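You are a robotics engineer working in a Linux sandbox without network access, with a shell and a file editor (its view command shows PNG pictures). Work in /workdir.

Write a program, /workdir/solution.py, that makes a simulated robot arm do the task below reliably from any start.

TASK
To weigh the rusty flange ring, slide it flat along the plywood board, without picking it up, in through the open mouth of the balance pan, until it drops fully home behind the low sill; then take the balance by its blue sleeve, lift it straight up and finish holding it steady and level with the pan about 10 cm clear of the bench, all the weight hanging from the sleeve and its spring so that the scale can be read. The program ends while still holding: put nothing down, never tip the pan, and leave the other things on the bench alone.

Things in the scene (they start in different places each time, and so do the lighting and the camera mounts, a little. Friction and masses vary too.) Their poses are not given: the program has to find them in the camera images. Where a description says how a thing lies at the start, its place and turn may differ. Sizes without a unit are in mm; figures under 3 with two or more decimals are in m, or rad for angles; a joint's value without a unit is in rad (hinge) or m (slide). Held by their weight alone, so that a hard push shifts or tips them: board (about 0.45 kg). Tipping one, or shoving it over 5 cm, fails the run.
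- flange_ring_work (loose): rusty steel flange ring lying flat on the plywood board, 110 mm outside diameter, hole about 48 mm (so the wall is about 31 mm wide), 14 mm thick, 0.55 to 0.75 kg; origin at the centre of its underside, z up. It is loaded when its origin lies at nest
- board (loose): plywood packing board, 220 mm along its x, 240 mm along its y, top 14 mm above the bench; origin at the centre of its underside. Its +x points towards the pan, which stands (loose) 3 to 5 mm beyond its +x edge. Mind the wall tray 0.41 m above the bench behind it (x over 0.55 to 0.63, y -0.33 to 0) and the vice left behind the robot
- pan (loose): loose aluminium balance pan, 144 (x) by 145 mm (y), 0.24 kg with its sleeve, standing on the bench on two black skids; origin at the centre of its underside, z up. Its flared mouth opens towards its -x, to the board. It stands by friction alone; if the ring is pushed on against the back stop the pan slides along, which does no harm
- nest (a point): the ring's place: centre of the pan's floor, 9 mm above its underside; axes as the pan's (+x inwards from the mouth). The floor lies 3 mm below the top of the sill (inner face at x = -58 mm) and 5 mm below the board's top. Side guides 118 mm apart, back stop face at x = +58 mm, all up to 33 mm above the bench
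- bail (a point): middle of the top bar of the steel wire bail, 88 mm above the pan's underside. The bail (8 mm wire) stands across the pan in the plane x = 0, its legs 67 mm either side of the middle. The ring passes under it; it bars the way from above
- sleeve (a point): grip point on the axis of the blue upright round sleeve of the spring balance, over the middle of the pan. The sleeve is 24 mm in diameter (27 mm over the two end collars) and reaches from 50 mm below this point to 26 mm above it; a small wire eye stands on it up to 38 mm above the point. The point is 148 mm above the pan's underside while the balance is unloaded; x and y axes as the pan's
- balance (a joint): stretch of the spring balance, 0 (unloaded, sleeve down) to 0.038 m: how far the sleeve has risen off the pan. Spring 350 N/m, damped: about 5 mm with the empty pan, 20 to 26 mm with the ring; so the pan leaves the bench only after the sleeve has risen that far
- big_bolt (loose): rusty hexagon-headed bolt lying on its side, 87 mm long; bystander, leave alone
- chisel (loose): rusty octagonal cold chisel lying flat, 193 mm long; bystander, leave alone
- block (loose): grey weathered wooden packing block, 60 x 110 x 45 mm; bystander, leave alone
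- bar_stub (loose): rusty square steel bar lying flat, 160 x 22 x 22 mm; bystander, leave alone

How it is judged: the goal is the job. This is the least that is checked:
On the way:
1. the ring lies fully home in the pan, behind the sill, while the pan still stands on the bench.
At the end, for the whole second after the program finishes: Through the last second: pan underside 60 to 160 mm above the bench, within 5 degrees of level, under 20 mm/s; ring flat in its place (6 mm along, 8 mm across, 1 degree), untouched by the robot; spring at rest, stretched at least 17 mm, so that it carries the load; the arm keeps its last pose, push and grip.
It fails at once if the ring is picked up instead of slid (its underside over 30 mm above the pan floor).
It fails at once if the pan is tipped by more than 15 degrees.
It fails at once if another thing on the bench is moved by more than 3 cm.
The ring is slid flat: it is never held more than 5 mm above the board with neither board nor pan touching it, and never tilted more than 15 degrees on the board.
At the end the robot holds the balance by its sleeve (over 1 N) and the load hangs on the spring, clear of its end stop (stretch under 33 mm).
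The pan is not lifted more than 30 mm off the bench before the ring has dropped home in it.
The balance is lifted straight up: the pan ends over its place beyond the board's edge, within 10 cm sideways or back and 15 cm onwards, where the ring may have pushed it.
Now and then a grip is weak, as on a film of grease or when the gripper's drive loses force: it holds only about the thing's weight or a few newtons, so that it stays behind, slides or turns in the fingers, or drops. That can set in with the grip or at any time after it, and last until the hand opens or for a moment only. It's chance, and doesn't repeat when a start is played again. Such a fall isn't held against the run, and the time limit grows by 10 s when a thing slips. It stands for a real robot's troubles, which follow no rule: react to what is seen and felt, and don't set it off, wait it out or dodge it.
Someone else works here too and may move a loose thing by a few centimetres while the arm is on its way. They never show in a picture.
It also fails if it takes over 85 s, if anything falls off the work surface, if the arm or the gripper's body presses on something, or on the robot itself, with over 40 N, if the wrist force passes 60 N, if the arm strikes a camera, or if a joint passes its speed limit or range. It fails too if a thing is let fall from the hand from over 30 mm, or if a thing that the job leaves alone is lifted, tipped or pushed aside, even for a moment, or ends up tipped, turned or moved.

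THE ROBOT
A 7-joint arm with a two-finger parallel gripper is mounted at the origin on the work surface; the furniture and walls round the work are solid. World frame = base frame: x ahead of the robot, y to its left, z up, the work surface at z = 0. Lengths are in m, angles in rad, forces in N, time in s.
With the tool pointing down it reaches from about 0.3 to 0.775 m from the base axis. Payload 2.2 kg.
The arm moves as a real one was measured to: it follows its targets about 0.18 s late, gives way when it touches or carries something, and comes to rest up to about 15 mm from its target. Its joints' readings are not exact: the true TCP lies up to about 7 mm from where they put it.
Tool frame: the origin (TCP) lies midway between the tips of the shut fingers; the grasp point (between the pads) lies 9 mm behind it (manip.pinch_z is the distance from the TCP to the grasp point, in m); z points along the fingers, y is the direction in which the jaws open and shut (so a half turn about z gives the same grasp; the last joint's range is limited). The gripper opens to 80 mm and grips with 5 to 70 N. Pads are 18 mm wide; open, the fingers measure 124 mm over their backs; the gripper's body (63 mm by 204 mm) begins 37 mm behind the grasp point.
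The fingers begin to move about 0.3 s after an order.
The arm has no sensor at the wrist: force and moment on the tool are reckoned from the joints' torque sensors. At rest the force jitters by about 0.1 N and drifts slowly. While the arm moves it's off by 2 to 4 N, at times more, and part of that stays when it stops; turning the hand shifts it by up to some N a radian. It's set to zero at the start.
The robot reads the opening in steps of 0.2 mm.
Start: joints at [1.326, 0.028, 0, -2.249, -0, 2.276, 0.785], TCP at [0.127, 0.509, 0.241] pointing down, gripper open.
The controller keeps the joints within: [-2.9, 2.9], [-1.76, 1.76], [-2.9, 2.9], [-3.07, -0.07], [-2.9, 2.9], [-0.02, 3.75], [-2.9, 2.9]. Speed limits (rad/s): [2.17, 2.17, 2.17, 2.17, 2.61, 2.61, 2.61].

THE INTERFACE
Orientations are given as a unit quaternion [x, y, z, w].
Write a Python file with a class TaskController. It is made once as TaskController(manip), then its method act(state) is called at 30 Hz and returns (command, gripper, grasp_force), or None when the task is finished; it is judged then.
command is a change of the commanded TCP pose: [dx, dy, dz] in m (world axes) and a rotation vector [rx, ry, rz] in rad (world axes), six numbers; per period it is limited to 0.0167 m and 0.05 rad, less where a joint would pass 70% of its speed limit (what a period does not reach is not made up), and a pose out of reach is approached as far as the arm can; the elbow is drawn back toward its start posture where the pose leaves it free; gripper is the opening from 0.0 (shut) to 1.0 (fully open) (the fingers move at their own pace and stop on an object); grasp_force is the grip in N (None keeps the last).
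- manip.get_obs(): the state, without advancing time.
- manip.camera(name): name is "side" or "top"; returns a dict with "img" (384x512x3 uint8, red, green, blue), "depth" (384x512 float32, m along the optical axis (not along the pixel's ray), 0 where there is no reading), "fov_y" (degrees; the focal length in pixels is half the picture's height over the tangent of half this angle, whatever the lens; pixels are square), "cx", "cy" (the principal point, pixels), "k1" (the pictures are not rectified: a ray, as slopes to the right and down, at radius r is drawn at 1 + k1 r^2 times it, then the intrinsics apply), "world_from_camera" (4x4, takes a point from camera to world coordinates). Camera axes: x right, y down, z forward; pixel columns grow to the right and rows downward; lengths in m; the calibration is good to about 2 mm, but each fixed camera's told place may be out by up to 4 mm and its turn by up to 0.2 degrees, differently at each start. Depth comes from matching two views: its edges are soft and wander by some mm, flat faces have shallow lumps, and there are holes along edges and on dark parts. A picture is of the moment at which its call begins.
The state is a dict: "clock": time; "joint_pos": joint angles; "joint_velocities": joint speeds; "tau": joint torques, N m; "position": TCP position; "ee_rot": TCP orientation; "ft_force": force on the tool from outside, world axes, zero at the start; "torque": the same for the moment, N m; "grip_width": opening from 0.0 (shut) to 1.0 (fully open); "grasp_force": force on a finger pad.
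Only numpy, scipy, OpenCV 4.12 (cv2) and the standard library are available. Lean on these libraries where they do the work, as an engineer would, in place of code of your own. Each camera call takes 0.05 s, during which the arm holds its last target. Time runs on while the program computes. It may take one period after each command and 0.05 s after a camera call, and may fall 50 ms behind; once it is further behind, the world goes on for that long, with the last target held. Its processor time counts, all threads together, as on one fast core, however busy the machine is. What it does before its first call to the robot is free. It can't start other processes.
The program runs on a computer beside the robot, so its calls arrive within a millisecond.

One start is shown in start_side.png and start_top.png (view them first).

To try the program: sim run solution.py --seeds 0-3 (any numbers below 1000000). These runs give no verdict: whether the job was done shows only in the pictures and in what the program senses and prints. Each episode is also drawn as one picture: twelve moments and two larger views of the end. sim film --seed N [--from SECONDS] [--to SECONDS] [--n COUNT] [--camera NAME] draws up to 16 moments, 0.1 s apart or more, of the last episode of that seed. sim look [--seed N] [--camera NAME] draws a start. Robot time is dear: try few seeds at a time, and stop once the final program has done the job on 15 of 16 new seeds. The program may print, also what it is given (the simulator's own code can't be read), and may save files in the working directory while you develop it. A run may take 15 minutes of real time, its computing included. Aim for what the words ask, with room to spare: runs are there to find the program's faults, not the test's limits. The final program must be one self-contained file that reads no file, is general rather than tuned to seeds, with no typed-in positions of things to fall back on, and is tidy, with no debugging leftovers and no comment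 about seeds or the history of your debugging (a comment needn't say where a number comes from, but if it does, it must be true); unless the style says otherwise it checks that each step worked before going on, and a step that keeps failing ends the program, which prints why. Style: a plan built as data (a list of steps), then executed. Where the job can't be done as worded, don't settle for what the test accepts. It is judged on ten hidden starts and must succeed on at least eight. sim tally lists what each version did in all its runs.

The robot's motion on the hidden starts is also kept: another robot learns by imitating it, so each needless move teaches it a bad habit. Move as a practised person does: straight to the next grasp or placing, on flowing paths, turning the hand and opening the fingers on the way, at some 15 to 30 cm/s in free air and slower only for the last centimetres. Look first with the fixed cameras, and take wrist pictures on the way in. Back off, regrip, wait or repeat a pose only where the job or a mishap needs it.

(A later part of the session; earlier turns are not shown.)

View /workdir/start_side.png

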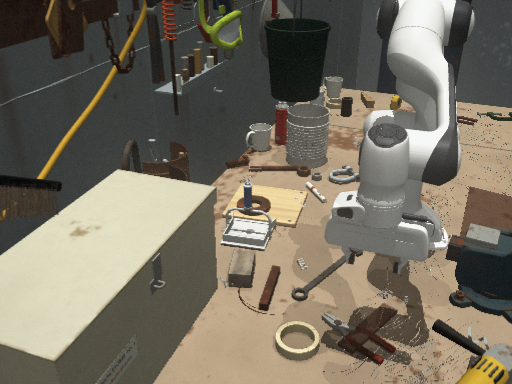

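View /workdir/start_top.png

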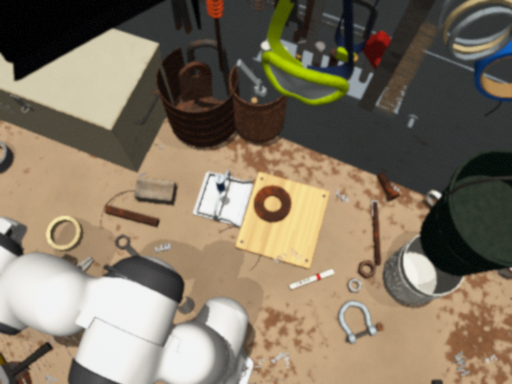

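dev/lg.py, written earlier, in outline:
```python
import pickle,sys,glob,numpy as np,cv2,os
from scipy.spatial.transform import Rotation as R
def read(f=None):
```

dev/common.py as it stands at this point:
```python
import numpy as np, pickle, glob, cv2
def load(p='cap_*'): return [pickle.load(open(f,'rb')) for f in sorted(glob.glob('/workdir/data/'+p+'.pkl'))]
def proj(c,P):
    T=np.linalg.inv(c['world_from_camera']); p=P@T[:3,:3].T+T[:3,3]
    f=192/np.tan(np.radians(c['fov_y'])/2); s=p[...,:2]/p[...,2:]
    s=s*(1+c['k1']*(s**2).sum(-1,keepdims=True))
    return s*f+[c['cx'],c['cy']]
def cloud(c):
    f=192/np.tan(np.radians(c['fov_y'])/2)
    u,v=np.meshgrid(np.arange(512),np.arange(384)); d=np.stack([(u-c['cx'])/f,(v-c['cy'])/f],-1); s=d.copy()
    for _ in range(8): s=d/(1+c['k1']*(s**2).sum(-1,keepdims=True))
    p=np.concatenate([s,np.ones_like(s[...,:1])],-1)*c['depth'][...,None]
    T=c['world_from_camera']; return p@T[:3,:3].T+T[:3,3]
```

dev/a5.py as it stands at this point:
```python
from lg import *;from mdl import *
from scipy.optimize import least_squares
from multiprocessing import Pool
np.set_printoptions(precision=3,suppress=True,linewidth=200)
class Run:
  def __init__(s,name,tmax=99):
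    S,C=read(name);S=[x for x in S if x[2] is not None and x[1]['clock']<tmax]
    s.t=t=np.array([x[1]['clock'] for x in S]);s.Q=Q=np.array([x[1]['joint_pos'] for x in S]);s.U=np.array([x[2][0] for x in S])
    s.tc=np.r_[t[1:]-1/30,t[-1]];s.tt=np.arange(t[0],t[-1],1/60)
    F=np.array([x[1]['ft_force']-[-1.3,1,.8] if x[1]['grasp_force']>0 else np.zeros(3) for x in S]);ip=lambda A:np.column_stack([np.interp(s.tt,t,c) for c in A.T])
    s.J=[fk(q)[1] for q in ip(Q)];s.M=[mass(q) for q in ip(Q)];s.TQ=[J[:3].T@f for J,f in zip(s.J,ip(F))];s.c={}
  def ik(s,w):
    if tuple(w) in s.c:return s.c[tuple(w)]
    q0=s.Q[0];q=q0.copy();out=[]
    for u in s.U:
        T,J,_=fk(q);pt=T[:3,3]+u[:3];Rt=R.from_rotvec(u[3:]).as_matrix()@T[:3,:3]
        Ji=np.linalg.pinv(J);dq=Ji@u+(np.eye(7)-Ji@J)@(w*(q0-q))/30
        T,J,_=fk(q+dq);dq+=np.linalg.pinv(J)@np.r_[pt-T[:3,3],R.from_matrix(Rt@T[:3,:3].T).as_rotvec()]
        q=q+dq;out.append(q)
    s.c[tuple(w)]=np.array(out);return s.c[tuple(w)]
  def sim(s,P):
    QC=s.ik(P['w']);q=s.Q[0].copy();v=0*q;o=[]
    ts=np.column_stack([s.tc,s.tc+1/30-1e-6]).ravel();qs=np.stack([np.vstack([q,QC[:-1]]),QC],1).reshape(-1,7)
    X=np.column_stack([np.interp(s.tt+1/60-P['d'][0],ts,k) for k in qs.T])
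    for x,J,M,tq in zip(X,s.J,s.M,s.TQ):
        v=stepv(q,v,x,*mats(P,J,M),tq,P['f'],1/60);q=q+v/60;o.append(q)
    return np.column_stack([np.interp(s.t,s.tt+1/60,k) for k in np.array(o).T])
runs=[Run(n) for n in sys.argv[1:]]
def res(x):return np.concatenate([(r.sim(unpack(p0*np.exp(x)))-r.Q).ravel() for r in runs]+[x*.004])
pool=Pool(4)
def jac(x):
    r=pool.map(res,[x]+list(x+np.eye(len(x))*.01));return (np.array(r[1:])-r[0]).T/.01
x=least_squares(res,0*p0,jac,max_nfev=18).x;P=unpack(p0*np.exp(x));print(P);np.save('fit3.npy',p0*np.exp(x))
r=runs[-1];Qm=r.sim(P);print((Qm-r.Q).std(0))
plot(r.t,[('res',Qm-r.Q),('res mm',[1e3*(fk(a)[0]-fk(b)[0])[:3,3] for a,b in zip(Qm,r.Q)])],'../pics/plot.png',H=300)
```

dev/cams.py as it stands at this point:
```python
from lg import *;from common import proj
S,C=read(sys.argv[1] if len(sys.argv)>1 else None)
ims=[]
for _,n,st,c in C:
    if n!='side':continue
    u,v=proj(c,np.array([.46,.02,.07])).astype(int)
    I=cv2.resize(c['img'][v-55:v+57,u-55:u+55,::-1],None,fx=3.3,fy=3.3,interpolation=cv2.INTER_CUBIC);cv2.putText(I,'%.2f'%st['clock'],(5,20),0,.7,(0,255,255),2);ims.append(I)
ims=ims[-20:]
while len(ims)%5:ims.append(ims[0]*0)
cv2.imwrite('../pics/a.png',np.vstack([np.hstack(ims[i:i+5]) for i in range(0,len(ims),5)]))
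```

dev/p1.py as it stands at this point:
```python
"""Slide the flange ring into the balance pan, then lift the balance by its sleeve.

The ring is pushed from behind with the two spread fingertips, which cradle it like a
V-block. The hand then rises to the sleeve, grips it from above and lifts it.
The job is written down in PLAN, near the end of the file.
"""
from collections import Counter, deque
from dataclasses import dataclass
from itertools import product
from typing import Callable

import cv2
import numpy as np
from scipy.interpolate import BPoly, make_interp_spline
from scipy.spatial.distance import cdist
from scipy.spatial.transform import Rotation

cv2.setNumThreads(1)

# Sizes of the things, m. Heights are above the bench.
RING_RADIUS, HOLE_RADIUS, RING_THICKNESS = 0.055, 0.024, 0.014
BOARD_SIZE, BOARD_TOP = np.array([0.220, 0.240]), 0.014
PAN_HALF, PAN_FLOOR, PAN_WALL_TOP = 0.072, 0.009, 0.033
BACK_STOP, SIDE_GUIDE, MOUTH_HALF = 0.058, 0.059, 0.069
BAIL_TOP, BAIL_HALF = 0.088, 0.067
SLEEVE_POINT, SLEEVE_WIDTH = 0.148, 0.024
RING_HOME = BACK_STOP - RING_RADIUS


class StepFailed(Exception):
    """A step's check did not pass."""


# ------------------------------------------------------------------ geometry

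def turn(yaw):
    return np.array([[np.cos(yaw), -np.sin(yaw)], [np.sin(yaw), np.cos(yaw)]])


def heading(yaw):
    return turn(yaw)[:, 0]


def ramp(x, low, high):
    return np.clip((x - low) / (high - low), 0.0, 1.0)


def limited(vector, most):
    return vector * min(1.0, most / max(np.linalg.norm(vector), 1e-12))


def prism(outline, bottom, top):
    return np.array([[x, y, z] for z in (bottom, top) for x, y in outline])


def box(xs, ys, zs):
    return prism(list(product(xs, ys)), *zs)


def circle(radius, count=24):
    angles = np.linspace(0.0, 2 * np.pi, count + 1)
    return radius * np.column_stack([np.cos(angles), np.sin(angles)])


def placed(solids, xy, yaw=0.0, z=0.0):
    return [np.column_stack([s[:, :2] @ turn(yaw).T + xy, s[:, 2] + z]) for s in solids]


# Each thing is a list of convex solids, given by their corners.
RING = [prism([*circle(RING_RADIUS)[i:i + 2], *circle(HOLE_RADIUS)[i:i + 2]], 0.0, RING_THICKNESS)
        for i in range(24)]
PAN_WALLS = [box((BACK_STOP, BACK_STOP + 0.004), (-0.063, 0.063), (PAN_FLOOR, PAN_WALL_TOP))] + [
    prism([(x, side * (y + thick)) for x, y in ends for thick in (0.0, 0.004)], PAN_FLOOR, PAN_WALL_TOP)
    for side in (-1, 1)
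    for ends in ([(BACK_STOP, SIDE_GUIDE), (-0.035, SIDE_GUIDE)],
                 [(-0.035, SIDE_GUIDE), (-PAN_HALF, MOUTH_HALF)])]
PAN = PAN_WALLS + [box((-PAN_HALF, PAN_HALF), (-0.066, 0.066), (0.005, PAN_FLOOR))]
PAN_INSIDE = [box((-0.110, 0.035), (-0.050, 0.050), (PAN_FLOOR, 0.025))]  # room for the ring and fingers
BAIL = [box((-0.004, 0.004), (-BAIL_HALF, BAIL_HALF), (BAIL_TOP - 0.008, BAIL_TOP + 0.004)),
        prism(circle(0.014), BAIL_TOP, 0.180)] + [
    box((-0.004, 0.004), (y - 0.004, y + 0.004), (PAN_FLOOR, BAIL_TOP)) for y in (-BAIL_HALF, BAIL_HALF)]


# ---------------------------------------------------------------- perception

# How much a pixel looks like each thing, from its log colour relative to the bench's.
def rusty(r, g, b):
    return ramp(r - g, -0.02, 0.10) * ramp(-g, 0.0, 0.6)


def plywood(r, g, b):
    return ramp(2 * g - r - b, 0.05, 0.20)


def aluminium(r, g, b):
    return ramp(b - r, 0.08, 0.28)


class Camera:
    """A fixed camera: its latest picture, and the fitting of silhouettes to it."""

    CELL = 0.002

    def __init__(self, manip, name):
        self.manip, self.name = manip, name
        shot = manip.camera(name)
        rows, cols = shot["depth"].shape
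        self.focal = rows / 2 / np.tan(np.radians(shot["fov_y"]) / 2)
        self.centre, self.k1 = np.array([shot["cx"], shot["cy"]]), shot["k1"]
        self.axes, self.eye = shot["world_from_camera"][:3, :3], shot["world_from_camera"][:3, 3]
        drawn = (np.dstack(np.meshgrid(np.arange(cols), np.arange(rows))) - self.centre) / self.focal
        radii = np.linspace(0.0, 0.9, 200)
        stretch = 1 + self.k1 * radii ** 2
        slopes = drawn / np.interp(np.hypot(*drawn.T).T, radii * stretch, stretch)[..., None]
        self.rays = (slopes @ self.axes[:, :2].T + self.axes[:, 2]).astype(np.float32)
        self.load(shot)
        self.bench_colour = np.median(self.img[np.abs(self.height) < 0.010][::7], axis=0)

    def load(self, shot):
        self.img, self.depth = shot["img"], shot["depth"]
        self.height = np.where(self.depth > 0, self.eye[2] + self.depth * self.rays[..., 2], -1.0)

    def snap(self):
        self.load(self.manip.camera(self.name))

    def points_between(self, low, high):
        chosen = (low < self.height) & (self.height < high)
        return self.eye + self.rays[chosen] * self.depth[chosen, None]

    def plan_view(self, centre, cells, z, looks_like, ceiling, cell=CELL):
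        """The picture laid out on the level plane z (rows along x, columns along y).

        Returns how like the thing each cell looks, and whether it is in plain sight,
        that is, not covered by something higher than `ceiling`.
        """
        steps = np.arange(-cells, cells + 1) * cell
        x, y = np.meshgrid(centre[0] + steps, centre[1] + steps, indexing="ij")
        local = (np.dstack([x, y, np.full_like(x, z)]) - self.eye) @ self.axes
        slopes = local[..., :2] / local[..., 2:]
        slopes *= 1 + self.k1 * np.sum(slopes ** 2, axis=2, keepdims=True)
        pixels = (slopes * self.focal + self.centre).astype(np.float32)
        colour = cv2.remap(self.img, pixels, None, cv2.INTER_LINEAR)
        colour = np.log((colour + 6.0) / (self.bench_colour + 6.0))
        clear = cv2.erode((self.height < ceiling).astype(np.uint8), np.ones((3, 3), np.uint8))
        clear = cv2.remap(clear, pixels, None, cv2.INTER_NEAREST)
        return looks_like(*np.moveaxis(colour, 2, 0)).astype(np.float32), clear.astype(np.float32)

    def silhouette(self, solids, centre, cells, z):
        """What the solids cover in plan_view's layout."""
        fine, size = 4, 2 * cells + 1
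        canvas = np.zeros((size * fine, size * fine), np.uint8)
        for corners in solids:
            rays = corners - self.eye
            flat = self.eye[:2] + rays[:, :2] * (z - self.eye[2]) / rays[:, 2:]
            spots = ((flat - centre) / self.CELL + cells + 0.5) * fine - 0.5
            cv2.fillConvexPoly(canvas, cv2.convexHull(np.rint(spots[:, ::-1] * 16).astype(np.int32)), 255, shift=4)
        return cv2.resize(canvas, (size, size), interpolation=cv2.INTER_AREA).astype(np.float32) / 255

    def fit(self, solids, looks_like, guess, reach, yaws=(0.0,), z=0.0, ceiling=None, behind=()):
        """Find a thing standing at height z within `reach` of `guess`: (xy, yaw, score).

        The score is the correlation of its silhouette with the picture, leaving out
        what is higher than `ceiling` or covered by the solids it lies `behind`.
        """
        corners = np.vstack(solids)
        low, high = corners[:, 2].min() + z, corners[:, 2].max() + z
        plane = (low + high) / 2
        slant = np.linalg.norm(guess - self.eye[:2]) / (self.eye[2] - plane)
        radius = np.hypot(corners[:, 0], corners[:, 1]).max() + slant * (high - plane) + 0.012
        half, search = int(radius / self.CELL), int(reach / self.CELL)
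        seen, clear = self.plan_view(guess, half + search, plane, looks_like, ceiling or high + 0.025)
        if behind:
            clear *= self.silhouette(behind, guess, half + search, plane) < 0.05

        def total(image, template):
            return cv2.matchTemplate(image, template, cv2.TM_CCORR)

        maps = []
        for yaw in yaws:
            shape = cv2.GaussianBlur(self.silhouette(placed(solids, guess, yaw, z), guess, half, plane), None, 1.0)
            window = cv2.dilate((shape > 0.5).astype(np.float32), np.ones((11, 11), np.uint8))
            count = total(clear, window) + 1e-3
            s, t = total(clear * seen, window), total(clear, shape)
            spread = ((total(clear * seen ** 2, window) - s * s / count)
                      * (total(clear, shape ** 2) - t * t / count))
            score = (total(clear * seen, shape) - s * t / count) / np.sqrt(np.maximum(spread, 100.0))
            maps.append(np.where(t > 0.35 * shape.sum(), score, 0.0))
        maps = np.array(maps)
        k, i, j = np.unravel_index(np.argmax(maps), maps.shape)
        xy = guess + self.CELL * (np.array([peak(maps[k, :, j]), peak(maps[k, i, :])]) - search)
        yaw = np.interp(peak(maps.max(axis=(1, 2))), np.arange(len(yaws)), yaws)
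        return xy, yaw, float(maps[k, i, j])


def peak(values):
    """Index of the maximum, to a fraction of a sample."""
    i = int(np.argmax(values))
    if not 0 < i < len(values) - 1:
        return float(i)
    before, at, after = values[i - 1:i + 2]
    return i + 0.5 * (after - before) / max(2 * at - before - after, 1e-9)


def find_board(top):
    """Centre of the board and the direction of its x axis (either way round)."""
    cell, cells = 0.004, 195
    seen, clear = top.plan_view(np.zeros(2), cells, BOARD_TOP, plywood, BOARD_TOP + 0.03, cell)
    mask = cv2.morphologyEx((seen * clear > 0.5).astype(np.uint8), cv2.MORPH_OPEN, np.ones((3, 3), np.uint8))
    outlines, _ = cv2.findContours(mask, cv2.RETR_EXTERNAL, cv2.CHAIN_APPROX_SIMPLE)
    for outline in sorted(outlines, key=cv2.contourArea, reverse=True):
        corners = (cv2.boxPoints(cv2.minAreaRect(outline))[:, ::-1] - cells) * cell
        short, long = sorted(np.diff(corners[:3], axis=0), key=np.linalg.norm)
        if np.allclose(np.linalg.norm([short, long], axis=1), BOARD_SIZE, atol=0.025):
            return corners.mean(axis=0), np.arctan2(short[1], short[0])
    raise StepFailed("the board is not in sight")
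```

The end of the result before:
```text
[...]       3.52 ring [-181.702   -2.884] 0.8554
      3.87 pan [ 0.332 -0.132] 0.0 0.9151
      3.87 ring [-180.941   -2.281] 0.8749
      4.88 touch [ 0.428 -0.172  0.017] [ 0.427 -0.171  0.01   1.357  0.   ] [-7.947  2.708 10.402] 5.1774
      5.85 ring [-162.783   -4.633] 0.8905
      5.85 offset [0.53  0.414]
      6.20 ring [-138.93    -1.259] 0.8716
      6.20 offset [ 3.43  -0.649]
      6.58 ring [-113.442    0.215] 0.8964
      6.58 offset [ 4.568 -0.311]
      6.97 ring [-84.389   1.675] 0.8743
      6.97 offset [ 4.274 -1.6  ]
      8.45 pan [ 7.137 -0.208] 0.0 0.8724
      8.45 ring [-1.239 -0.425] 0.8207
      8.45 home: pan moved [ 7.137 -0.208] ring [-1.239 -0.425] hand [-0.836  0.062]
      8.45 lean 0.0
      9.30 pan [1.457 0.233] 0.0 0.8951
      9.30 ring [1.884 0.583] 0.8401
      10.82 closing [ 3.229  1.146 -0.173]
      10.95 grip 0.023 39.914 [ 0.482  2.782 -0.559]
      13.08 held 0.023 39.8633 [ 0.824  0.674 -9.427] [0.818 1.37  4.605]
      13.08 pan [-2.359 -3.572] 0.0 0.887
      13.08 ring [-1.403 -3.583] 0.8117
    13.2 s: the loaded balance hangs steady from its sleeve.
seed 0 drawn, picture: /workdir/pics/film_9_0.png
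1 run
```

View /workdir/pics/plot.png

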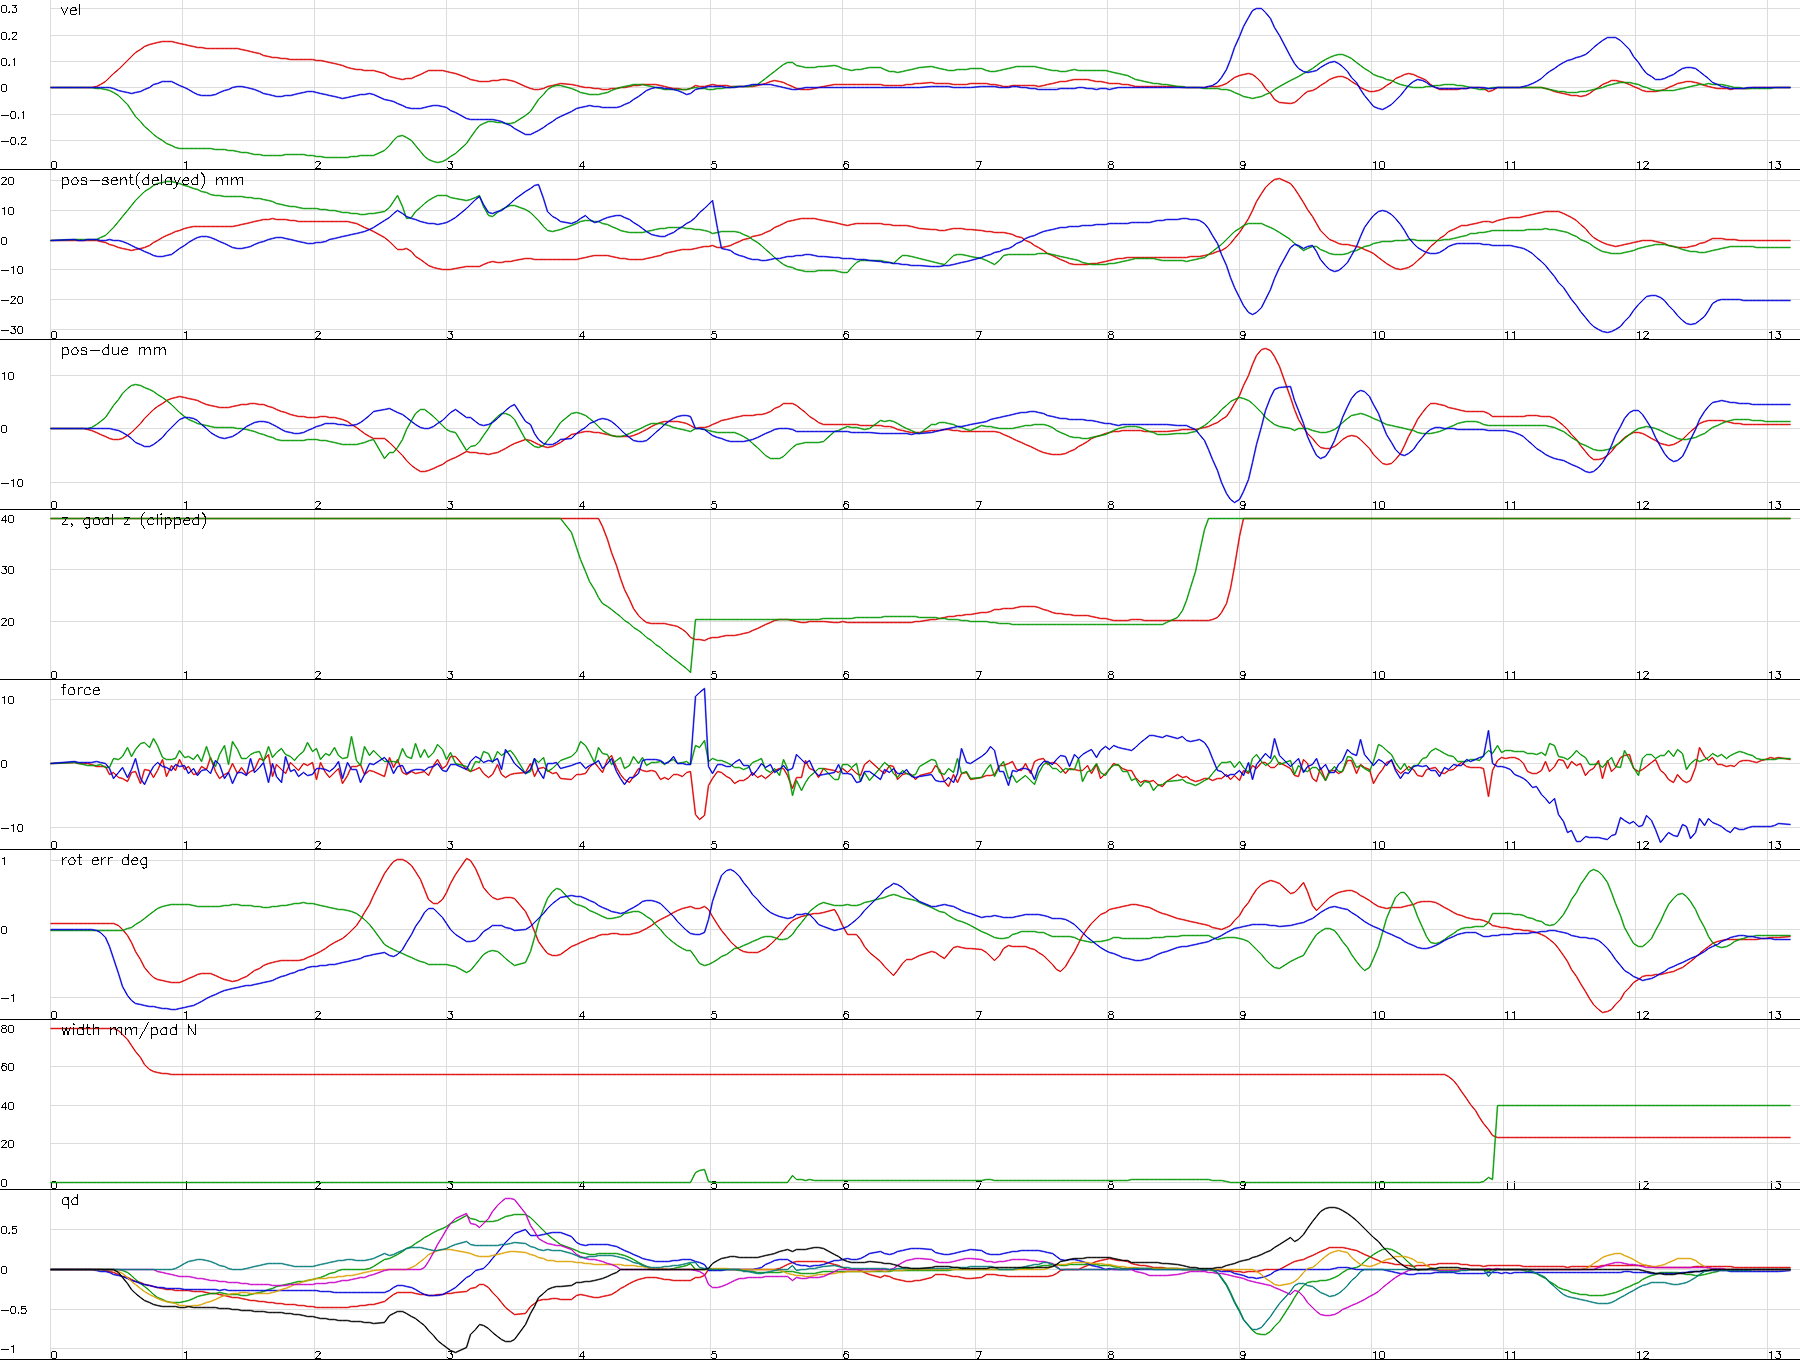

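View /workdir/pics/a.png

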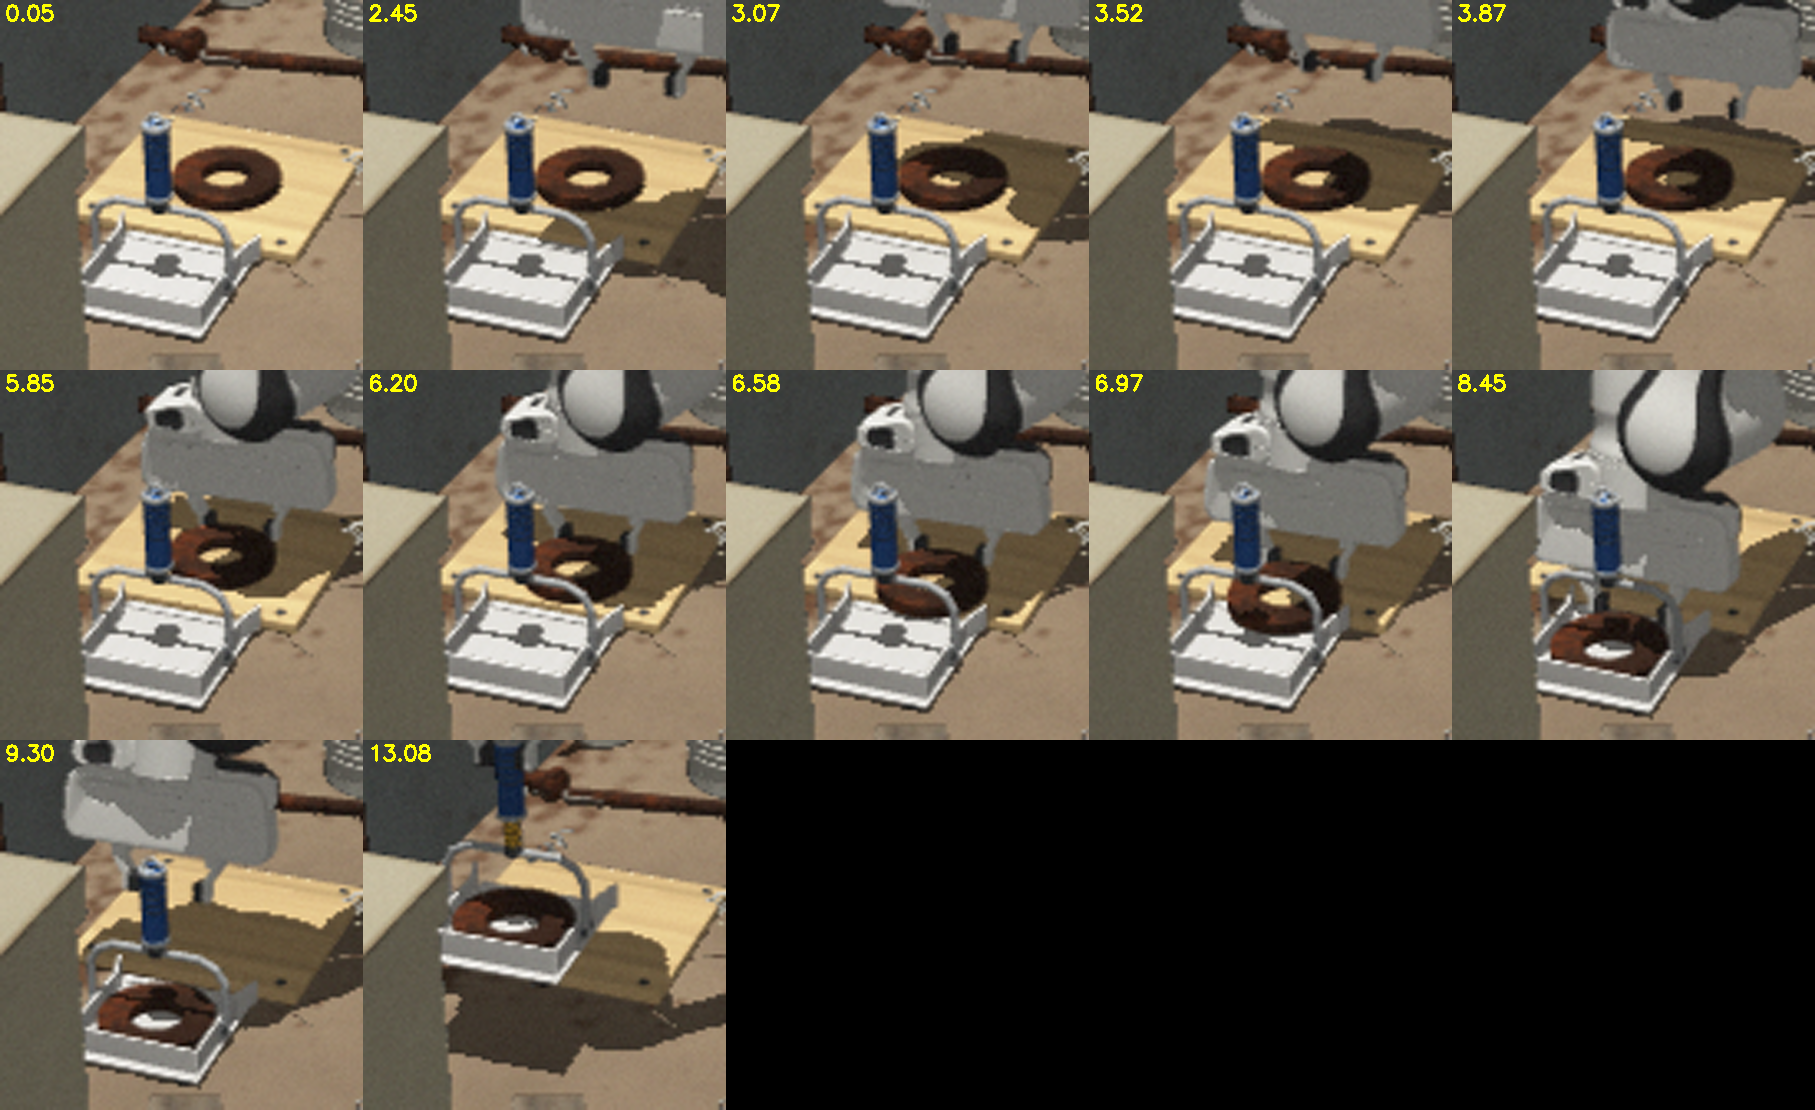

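```bash
cd /workdir/dev; cat > push.py <<'E'
from lg import *
P=[];
for nm in sys.argv[1:]:
    S,C=read(nm);S=[s for s in S if s[3]['step'].startswith('slide')]
    t=np.array([s[1]['clock'] for s in S]);p=np.array([s[1]['position'] for s in S]);g=S[-1][3]['goal'];a=(p[:,:2]-g[:2])@[np.cos(g[3]),np.sin(g[3])]*1e3
    print(nm,' '.join('%.0f:%.2f'%(x,s[1]['grasp_force']) for x,s in zip(a,S) if x>-110))
    print('  z',' '.join('%.0f:%.1f'%(x,(s[1]['position'][2]-s[3]['goal'][2])*1e3) for x,s in list(zip(a,S))[::5]))
E
python3 push.py 222591; sed -i "s/if x\[2\] is not None and x\[1\]\['clock'\]<tmax/if x[2] is not None and not x[3]['step'].startswith(('grip','lift','hold'))/" a5.py; OMP_NUM_THREADS=1 python3 a5.py 222263 222591
```

View /workdir/pics/film_9_0.png

```text
222591 -110:0.84 -107:0.82 -105:0.87 -103:0.88 -100:0.92 -98:0.95 -96:0.98 -93:1.01 -87:1.02 -84:1.07 -82:1.16 -80:0.92 -78:0.69 -76:0.65 -73:0.65 -71:0.64 -68:0.64 -66:0.63 -63:0.62 -60:0.62 -57:0.60 -55:0.61 -52:0.86 -50:0.87 -48:0.82 -45:0.89 -43:0.94 -41:0.93 -39:0.80 -36:0.87 -34:0.72 -31:0.64 -29:0.63 -27:0.65 -24:0.71 -22:0.76 -20:0.74 -18:0.64 -15:0.92 -13:0.91 -12:0.87 -10:0.82 -8:1.22 -7:1.18 -6:1.24 -5:1.29 -5:1.33 -4:1.36 -4:1.36 -3:1.36
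  z -212:-3.5 -211:-2.9 -210:-1.4 -200:0.1 -185:-0.5 -168:-0.6 -156:-0.8 -139:-1.0 -129:-1.1 -112:-0.2 -100:0.8 -84:1.9 -73:3.0 -60:3.5 -48:2.4 -36:1.7 -24:1.4 -13:0.7 -6:0.8 -3:0.8
{'w': array([0.056, 0.005, 0.813, 0.028, 0.587, 0.354, 0.063]), 'd': array([0.052]), 'kq': array([ 97.182,  54.118, 114.414,   1.365,  75.905, 122.807,  25.41 ]), 'kx': array([608.327,  22.762]), 'dq': array([16.47 , 10.471, 11.545,  6.517,  8.238, 15.207,  4.539]), 'dx': array([38.375,  1.674]), 'f': array([2.251, 2.15 , 3.673, 0.773, 2.161, 1.663, 0.864]), 'arm': array([0.134, 0.637, 0.296, 0.051, 0.058, 1.419, 0.011])}
[0.007 0.004 0.008 0.003 0.006 0.003 0.007]
```

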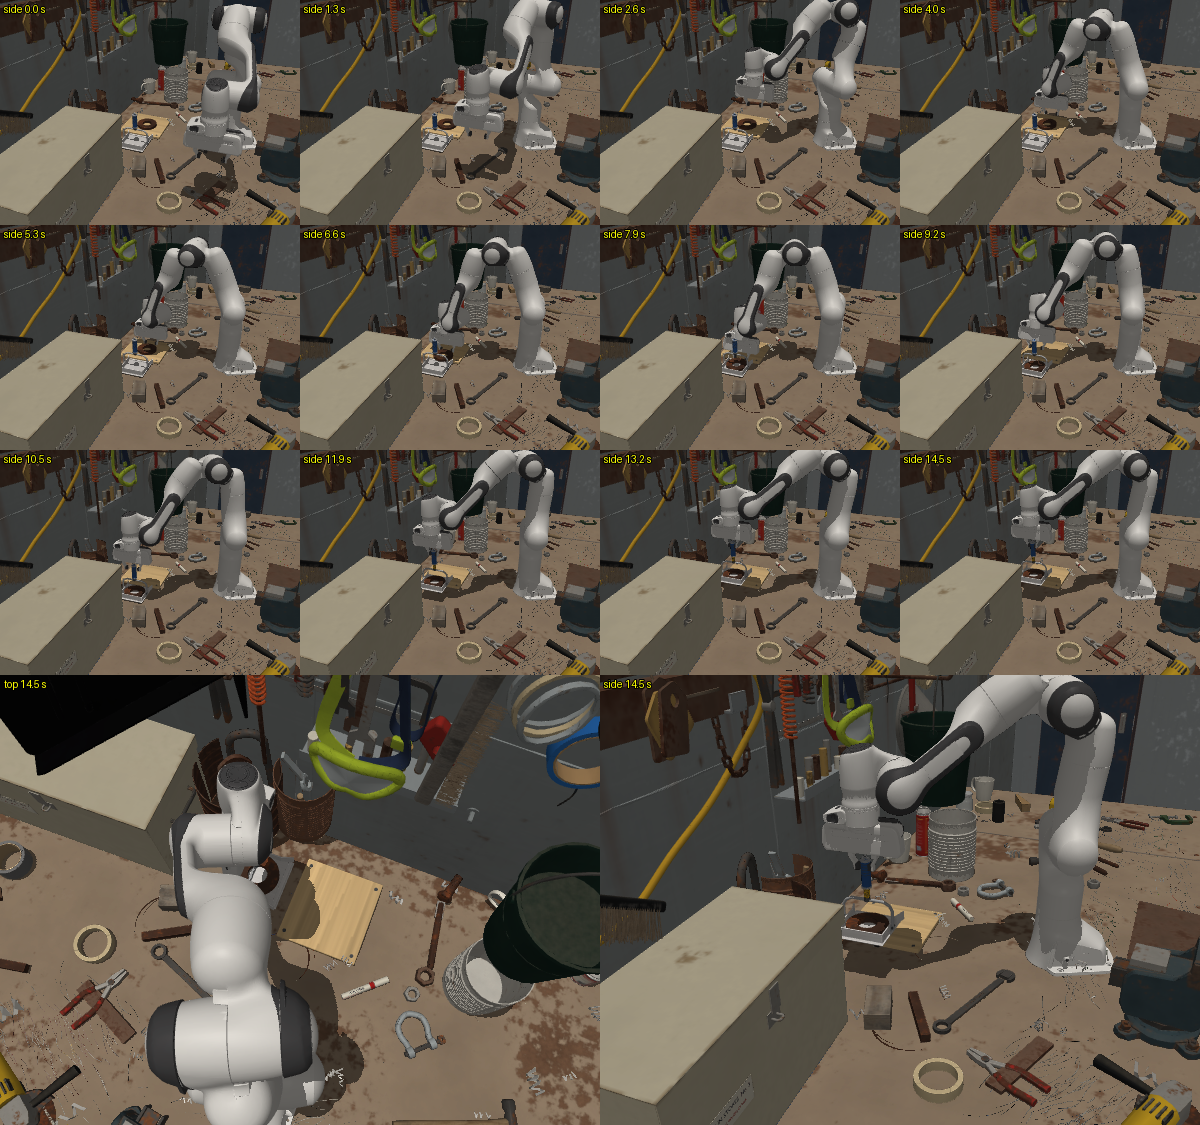

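```bash
cd /workdir/dev; cat > f2.py <<'E'
from lg import *;from common import proj
exec(open('p1.py').read())
S,C=read(sys.argv[1]);C=[c for c in C if c[1]=='side']
class M:
    def camera(s,n):return C[0][3]
cam=Camera(M(),'side');cols=[]
for k in eval(sys.argv[2]):
    c=C[k][3];u,v=proj(c,np.array([.46,-.0,.02])).astype(int);I=c['img'][v-45:v+40,u-40:u+40]
    r,g,b=np.moveaxis(np.log((I+3.)/(cam.bench_colour+3)),2,0)
    r6,g6,b6=np.moveaxis(np.log((I+6.)/(cam.bench_colour+6)),2,0)
    cm=lambda x:cv2.applyColorMap(np.clip(128+x*200,0,255).astype(np.uint8),cv2.COLORMAP_TURBO)
    cols.append(cv2.resize(np.vstack([I[...,::-1],cm(r-g),cm(g/4),np.dstack([(rusty(r6,g6,b6)*255).astype(np.uint8)]*3)]),None,fx=4,fy=4,interpolation=0))
I=np.hstack(cols);bar=cv2.applyColorMap(np.tile(np.linspace(0,255,I.shape[1]),(20,1)).astype(np.uint8),cv2.COLORMAP_TURBO)
for t in np.arange(-.6,.61,.1): cv2.putText(bar,'%.1f'%t,(int((128+t*200)/255*bar.shape[1]),15),0,.5,(0,0,0))
cv2.imwrite('../pics/a.png',np.vstack([I,bar]))
E
python3 f2.py 222591 "[0,3,6,8,9,10]"
```

View /workdir/pics/a.png

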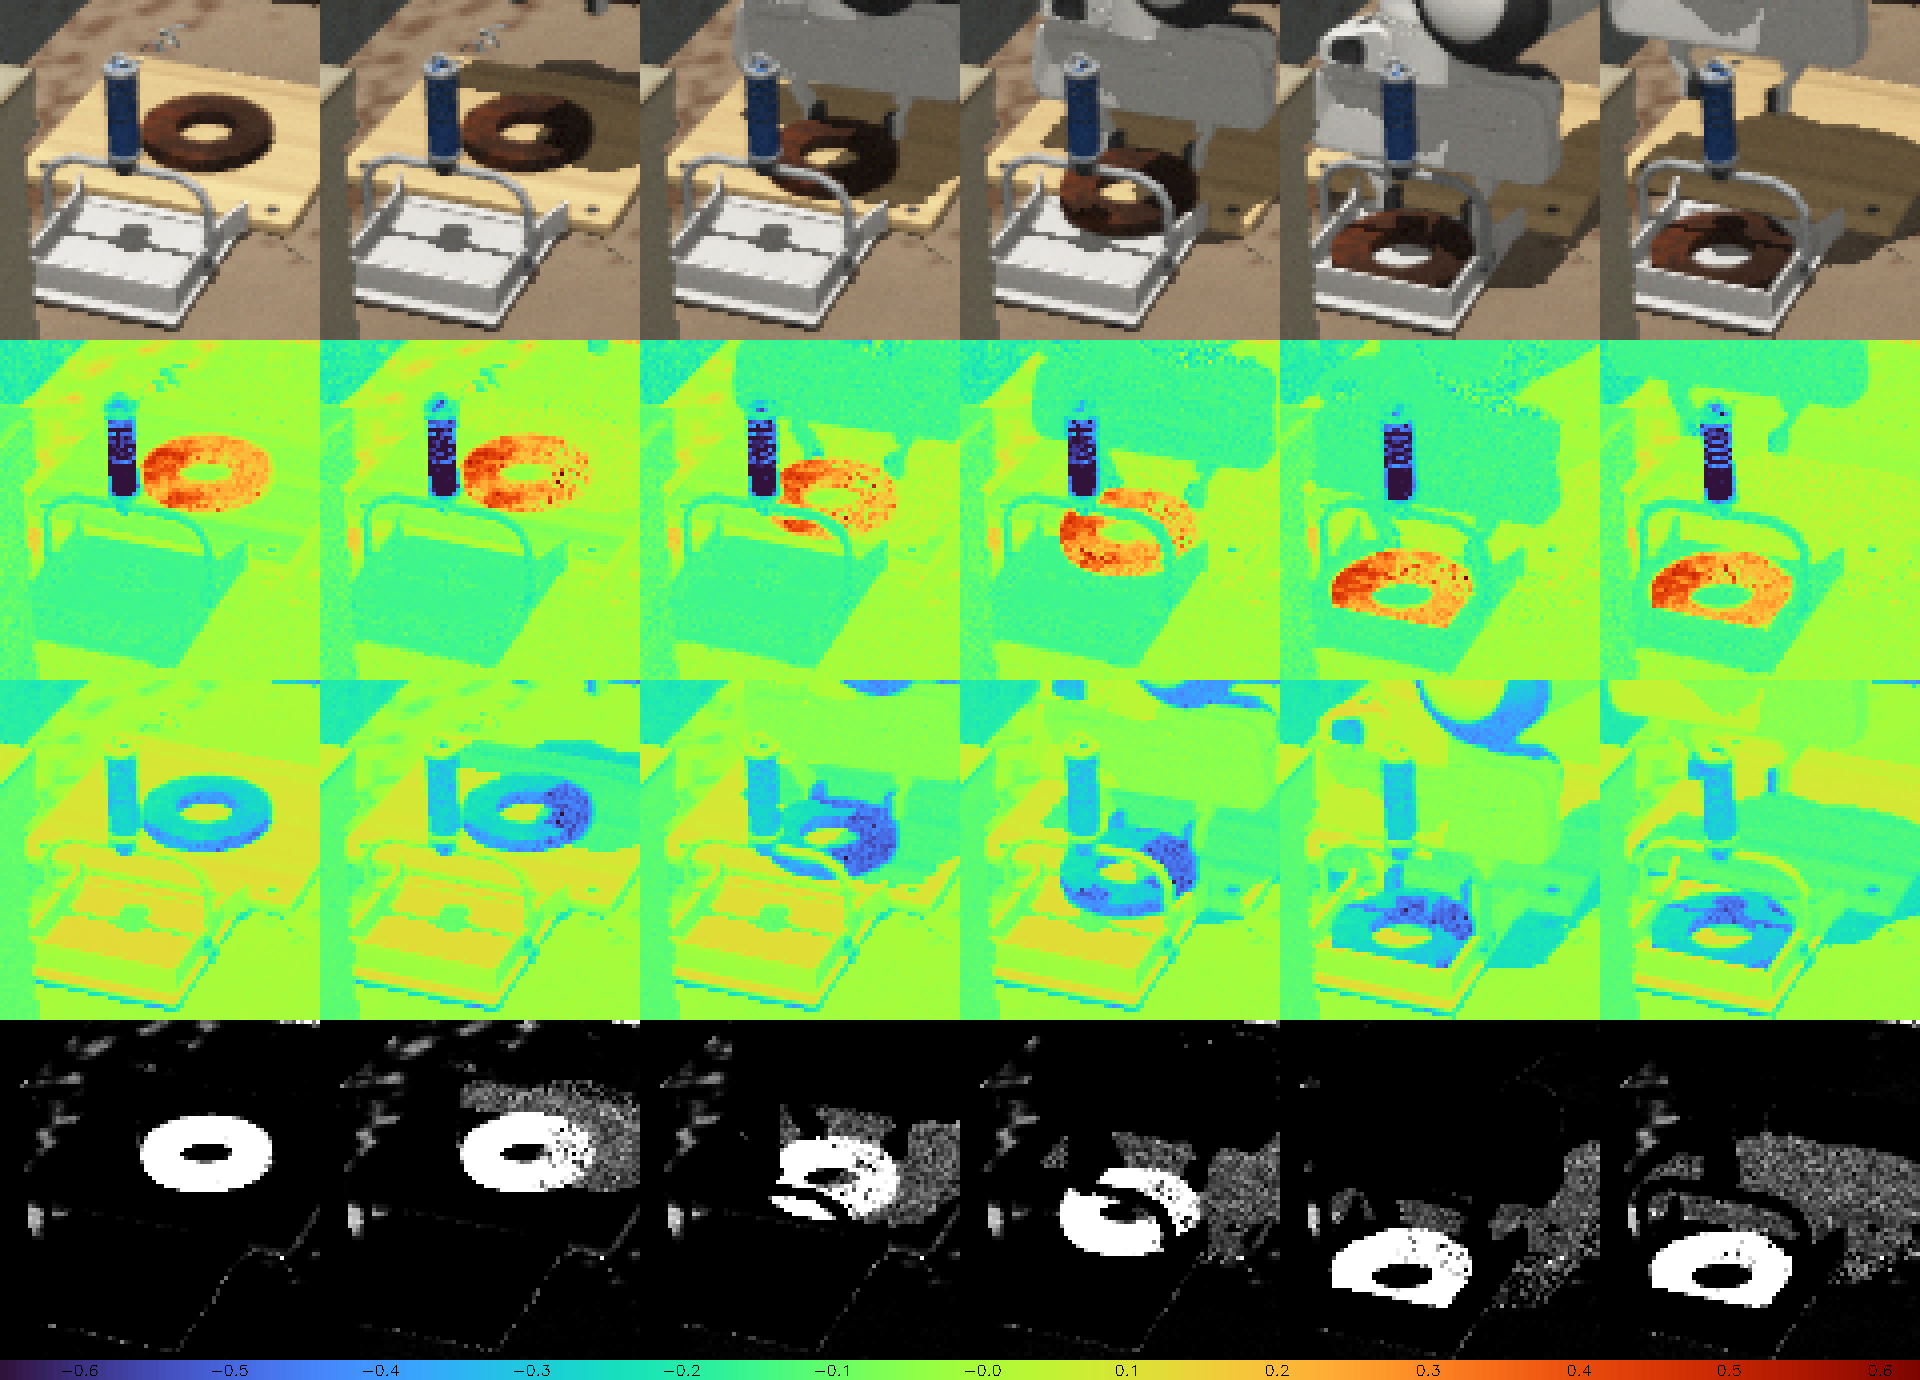

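```bash
cd /workdir/dev; python3 - <<'E'
s=open('p1.py').read()
def rep(a,b):
    global s
    assert a in s,a
    s=s.replace(a,b)
rep("return ramp(r - g, -0.02, 0.10) * ramp(-g, 0.0, 0.6)","return ramp(r - 1.15 * g, 0.17, 0.27)  # red and dark; shadow is only dark")
rep('''        colour = cv2.remap(self.img, pixels, None, cv2.INTER_LINEAR)
        colour = np.log((colour + 6.0) / (self.bench_colour + 6.0))
''','''        seen = cv2.remap(looks_like(*self.colour), pixels, None, cv2.INTER_LINEAR)
''')
rep("return looks_like(*np.moveaxis(colour, 2, 0)).astype(np.float32), clear","return seen, clear")
rep('''        self.load(shot)
        self.bench_colour = np.median(self.img[np.abs(self.height) < 0.010][::7], axis=0)
''','''        on_bench = np.abs(self.eye[2] + shot["depth"] * self.rays[..., 2]) < 0.010
        bench = np.median(shot["img"][on_bench][::7], axis=0)
        self.log_tables = np.log((np.arange(256) + 4) / (bench[:, None] + 4)).astype(np.float32)
        self.load(shot)
''')
rep('''        self.img, self.depth = shot["img"], shot["depth"]
''','''        self.colour = [cv2.LUT(band, table) for band, table in zip(cv2.split(shot["img"]), self.log_tables)]
        self.depth = shot["depth"]
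''')
open('p1.py','w').write(s)
E
cat > replay.py <<'E'
from lg import *;import time
exec(open('p1.py').read()+open('p2.py').read())
np.set_printoptions(precision=1,suppress=True,linewidth=200)
DBG=lambda *a:None
for nm in sys.argv[1:]:
    S,C=read(nm);ts=np.array([s[1]['clock'] for s in S])
    class M:
        k=0
        def camera(s,n):s.k+=1;return C[s.k-1][3]
    m=M();sc=Scene(m);p0=sc.pan.copy();print(nm,sc.pan*1e3,'ring',sc.in_pan(sc.ring)*1e3,'bias',sc.pan_bias*1e3,sc.ring_bias*1e3)
    for c in C[2:]:
        t0=time.process_time();st=c[2];step=S[min(np.searchsorted(ts,st['clock']-.001),len(S)-1)][3]['step'];sc.side.snap();z=.1*step.startswith('hold')
        f=R.from_quat(st['ee_rot']).apply([1,0,0])[:2];cr=st['position'][:2]+CRADLE*f/np.linalg.norm(f)
        sl=step.startswith('slide')
        try:
            sc.pan=sc.see_pan(z)[0];sc.ring=sc.see_ring(cr if sl else sc.pan if step.startswith(('hold','reach for')) else sc.ring,z)
        except StepFailed as e:print(e)
        print('  %.2f %-12s'%(st['clock'],step[:12]),'pan',(sc.pan-p0)@turn(sc.yaw)*1e3,'ring',sc.in_pan(sc.ring)*1e3,(cr-sc.ring)@turn(sc.yaw)*1e3 if sl else '','%.0f ms'%((time.process_time()-t0)*1e3))
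E
OMP_NUM_THREADS=1 python3 replay.py 222591 222263; cat > t3.py <<'E'
from common import *
exec(open('p1.py').read()+open('p2.py').read())
np.set_printoptions(precision=1,suppress=True,linewidth=200)
DBG=lambda *a:print('   ',a[0],round(a[-1],2),end='')
class M:
    def __init__(s,d,suf=''): s.d=d;s.suf=suf
    def camera(s,n): return s.d[n+s.suf]
for d in load():
  for suf in('','2'):
    s=Scene(M(d,suf));print(s.pan*1e3,'%.1f'%np.degrees(s.yaw),s.in_pan(s.ring)*1e3,s.pan_bias*1e3,s.ring_bias*1e3,np.degrees(s.see_pan(turns=np.radians([-14,-7,0,7,14]))[1]-s.yaw).round(1))
E
python3 t3.py
```

```text
222591 [480.2  77.6] ring [-177.7   -4.2] bias [-7.3 12.7] [-6.1 16.5]
  2.45 reach behind pan [0.3 0. ] ring [-178.4   -4.2]  23 ms
  3.07 reach behind pan [ 0.3 -0.2] ring [-179.8   -3.8]  23 ms
  3.52 reach behind pan [ 0.5 -0. ] ring [-180.1   -3.7]  25 ms
  3.87 reach behind pan [ 0.3 -0.2] ring [-180.1   -3.3]  25 ms
  5.85 slide the ri pan [ 0.2 -0.1] ring [-163.    -4.4] [0.6 0.4] 23 ms
  6.20 slide the ri pan [ 0.3 -0.1] ring [-138.4   -1.7] [2.7 0. ] 23 ms
  6.58 slide the ri pan [ 0.3 -0.1] ring [-113.    -0.1] [3.9 0.2] 22 ms
  6.97 slide the ri pan [ 0.3 -0.1] ring [-83.8   1.8] [ 3.4 -1.5] 23 ms
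  8.45 reach for th pan [ 7.2 -0.2] ring [-0.7 -0.2]  22 ms
  9.30 reach for th pan [8.5 0. ] ring [ 0.  -0.4]  22 ms
  13.08 hold it stea pan [ 4.6 -3.6] ring [1.7 0.2]  21 ms
222263 [480.2  77.6] ring [-177.7   -4.2] bias [-7.3 12.7] [-6.1 16.5]
  2.42 reach behind pan [0.3 0. ] ring [-178.1   -4. ]  23 ms
  3.14 reach behind pan [ 0.5 -0.1] ring [-179.9   -4. ]  22 ms
  3.59 reach behind pan [ 0.3 -0.1] ring [-179.7   -3.9]  23 ms
  3.94 reach behind pan [ 0.2 -0.2] ring [-180.    -3.7]  22 ms
  5.62 slide the ri pan [28.1 -7.2] ring [-175.8   -4.1] [-14.8   0.4] 23 ms
  6.01 slide the ri pan [45.  -9.6] ring [-175.4    0. ] [-7.7  3.7] 22 ms
  6.39 slide the ri pan [61.3 -4.8] ring [-179.5   -1.7] [-0.3  4.1] 22 ms
  6.78 slide the ri pan [89.7  0.7] ring [-178.6   -2.5] [0.4 3.6] 23 ms
the pan is not to be seen where it should be
  8.32 slide the ri pan [89.7  0.7] ring [-178.6   -2.5] [97.8  7.5] 13 ms
the pan is not to be seen where it should be
  9.14 slide the ri pan [89.7  0.7] ring [-178.6   -2.5] [76.7 -1.3] 14 ms
    pan 0.91    ring 0.96    pan 0.91[454.   40.3] 93.1 [-158.2   46. ] [ 1.8 -5.3] [ 0.7 -6. ] 0.4
    pan 0.9    ring 0.96    pan 0.9[454.4  40.5] 93.1 [-158.4   46.2] [ 1.3 -5.6] [ 0.8 -6.1] 0.5
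    pan 0.9    ring 0.95    pan 0.9[467.7  83.5] 89.2 [-181.4  -14.1] [ 2.1 -7.9] [ 1.9 -7.5] 0.1
    pan 0.91    ring 0.95    pan 0.91[467.7  83.5] 89.4 [-181.4  -13.8] [ 2.2 -7.7] [ 2.  -7.7] 0.2
    pan 0.94    ring 0.93    pan 0.94[511.4 -39.9] 75.4 [-169.   -17.9] [ 0.4 14.6] [ 3.9 20.5] 0.1
    pan 0.94    ring 0.93    pan 0.94[511.2 -39.9] 75.5 [-169.  -18.] [ 0.8 14.4] [ 3.9 20.5] -0.1
    pan 0.92    ring 0.93    pan 0.92[480.2  77.6] 76.7 [-177.9   -4.2] [-7.3 12.6] [-6.  16.7] 0.6
    pan 0.92    ring 0.92    pan 0.92[480.2  77.6] 76.8 [-177.8   -4.1] [-7.3 12.7] [-6.  16.5] 0.5
    pan 0.93    ring 0.95    pan 0.94[484.5  34.1] 77.8 [-154.2   41.5] [2.8 0.9] [3.1 3.5] 0.4
    pan 0.95    ring 0.95    pan 0.95[484.4  34.1] 77.9 [-154.1   41.6] [2.9 0.6] [3.2 3.6] 0.3
    pan 0.92    ring 0.83    pan 0.92[462.2  60.3] 82.0 [-191.   -34.8] [5.8 6.2] [7.6 8.2] -0.0
    pan 0.92    ring 0.83    pan 0.92[462.3  60.3] 82.0 [-190.9  -34.8] [5.6 6.3] [7.6 8.9] 0.4
```

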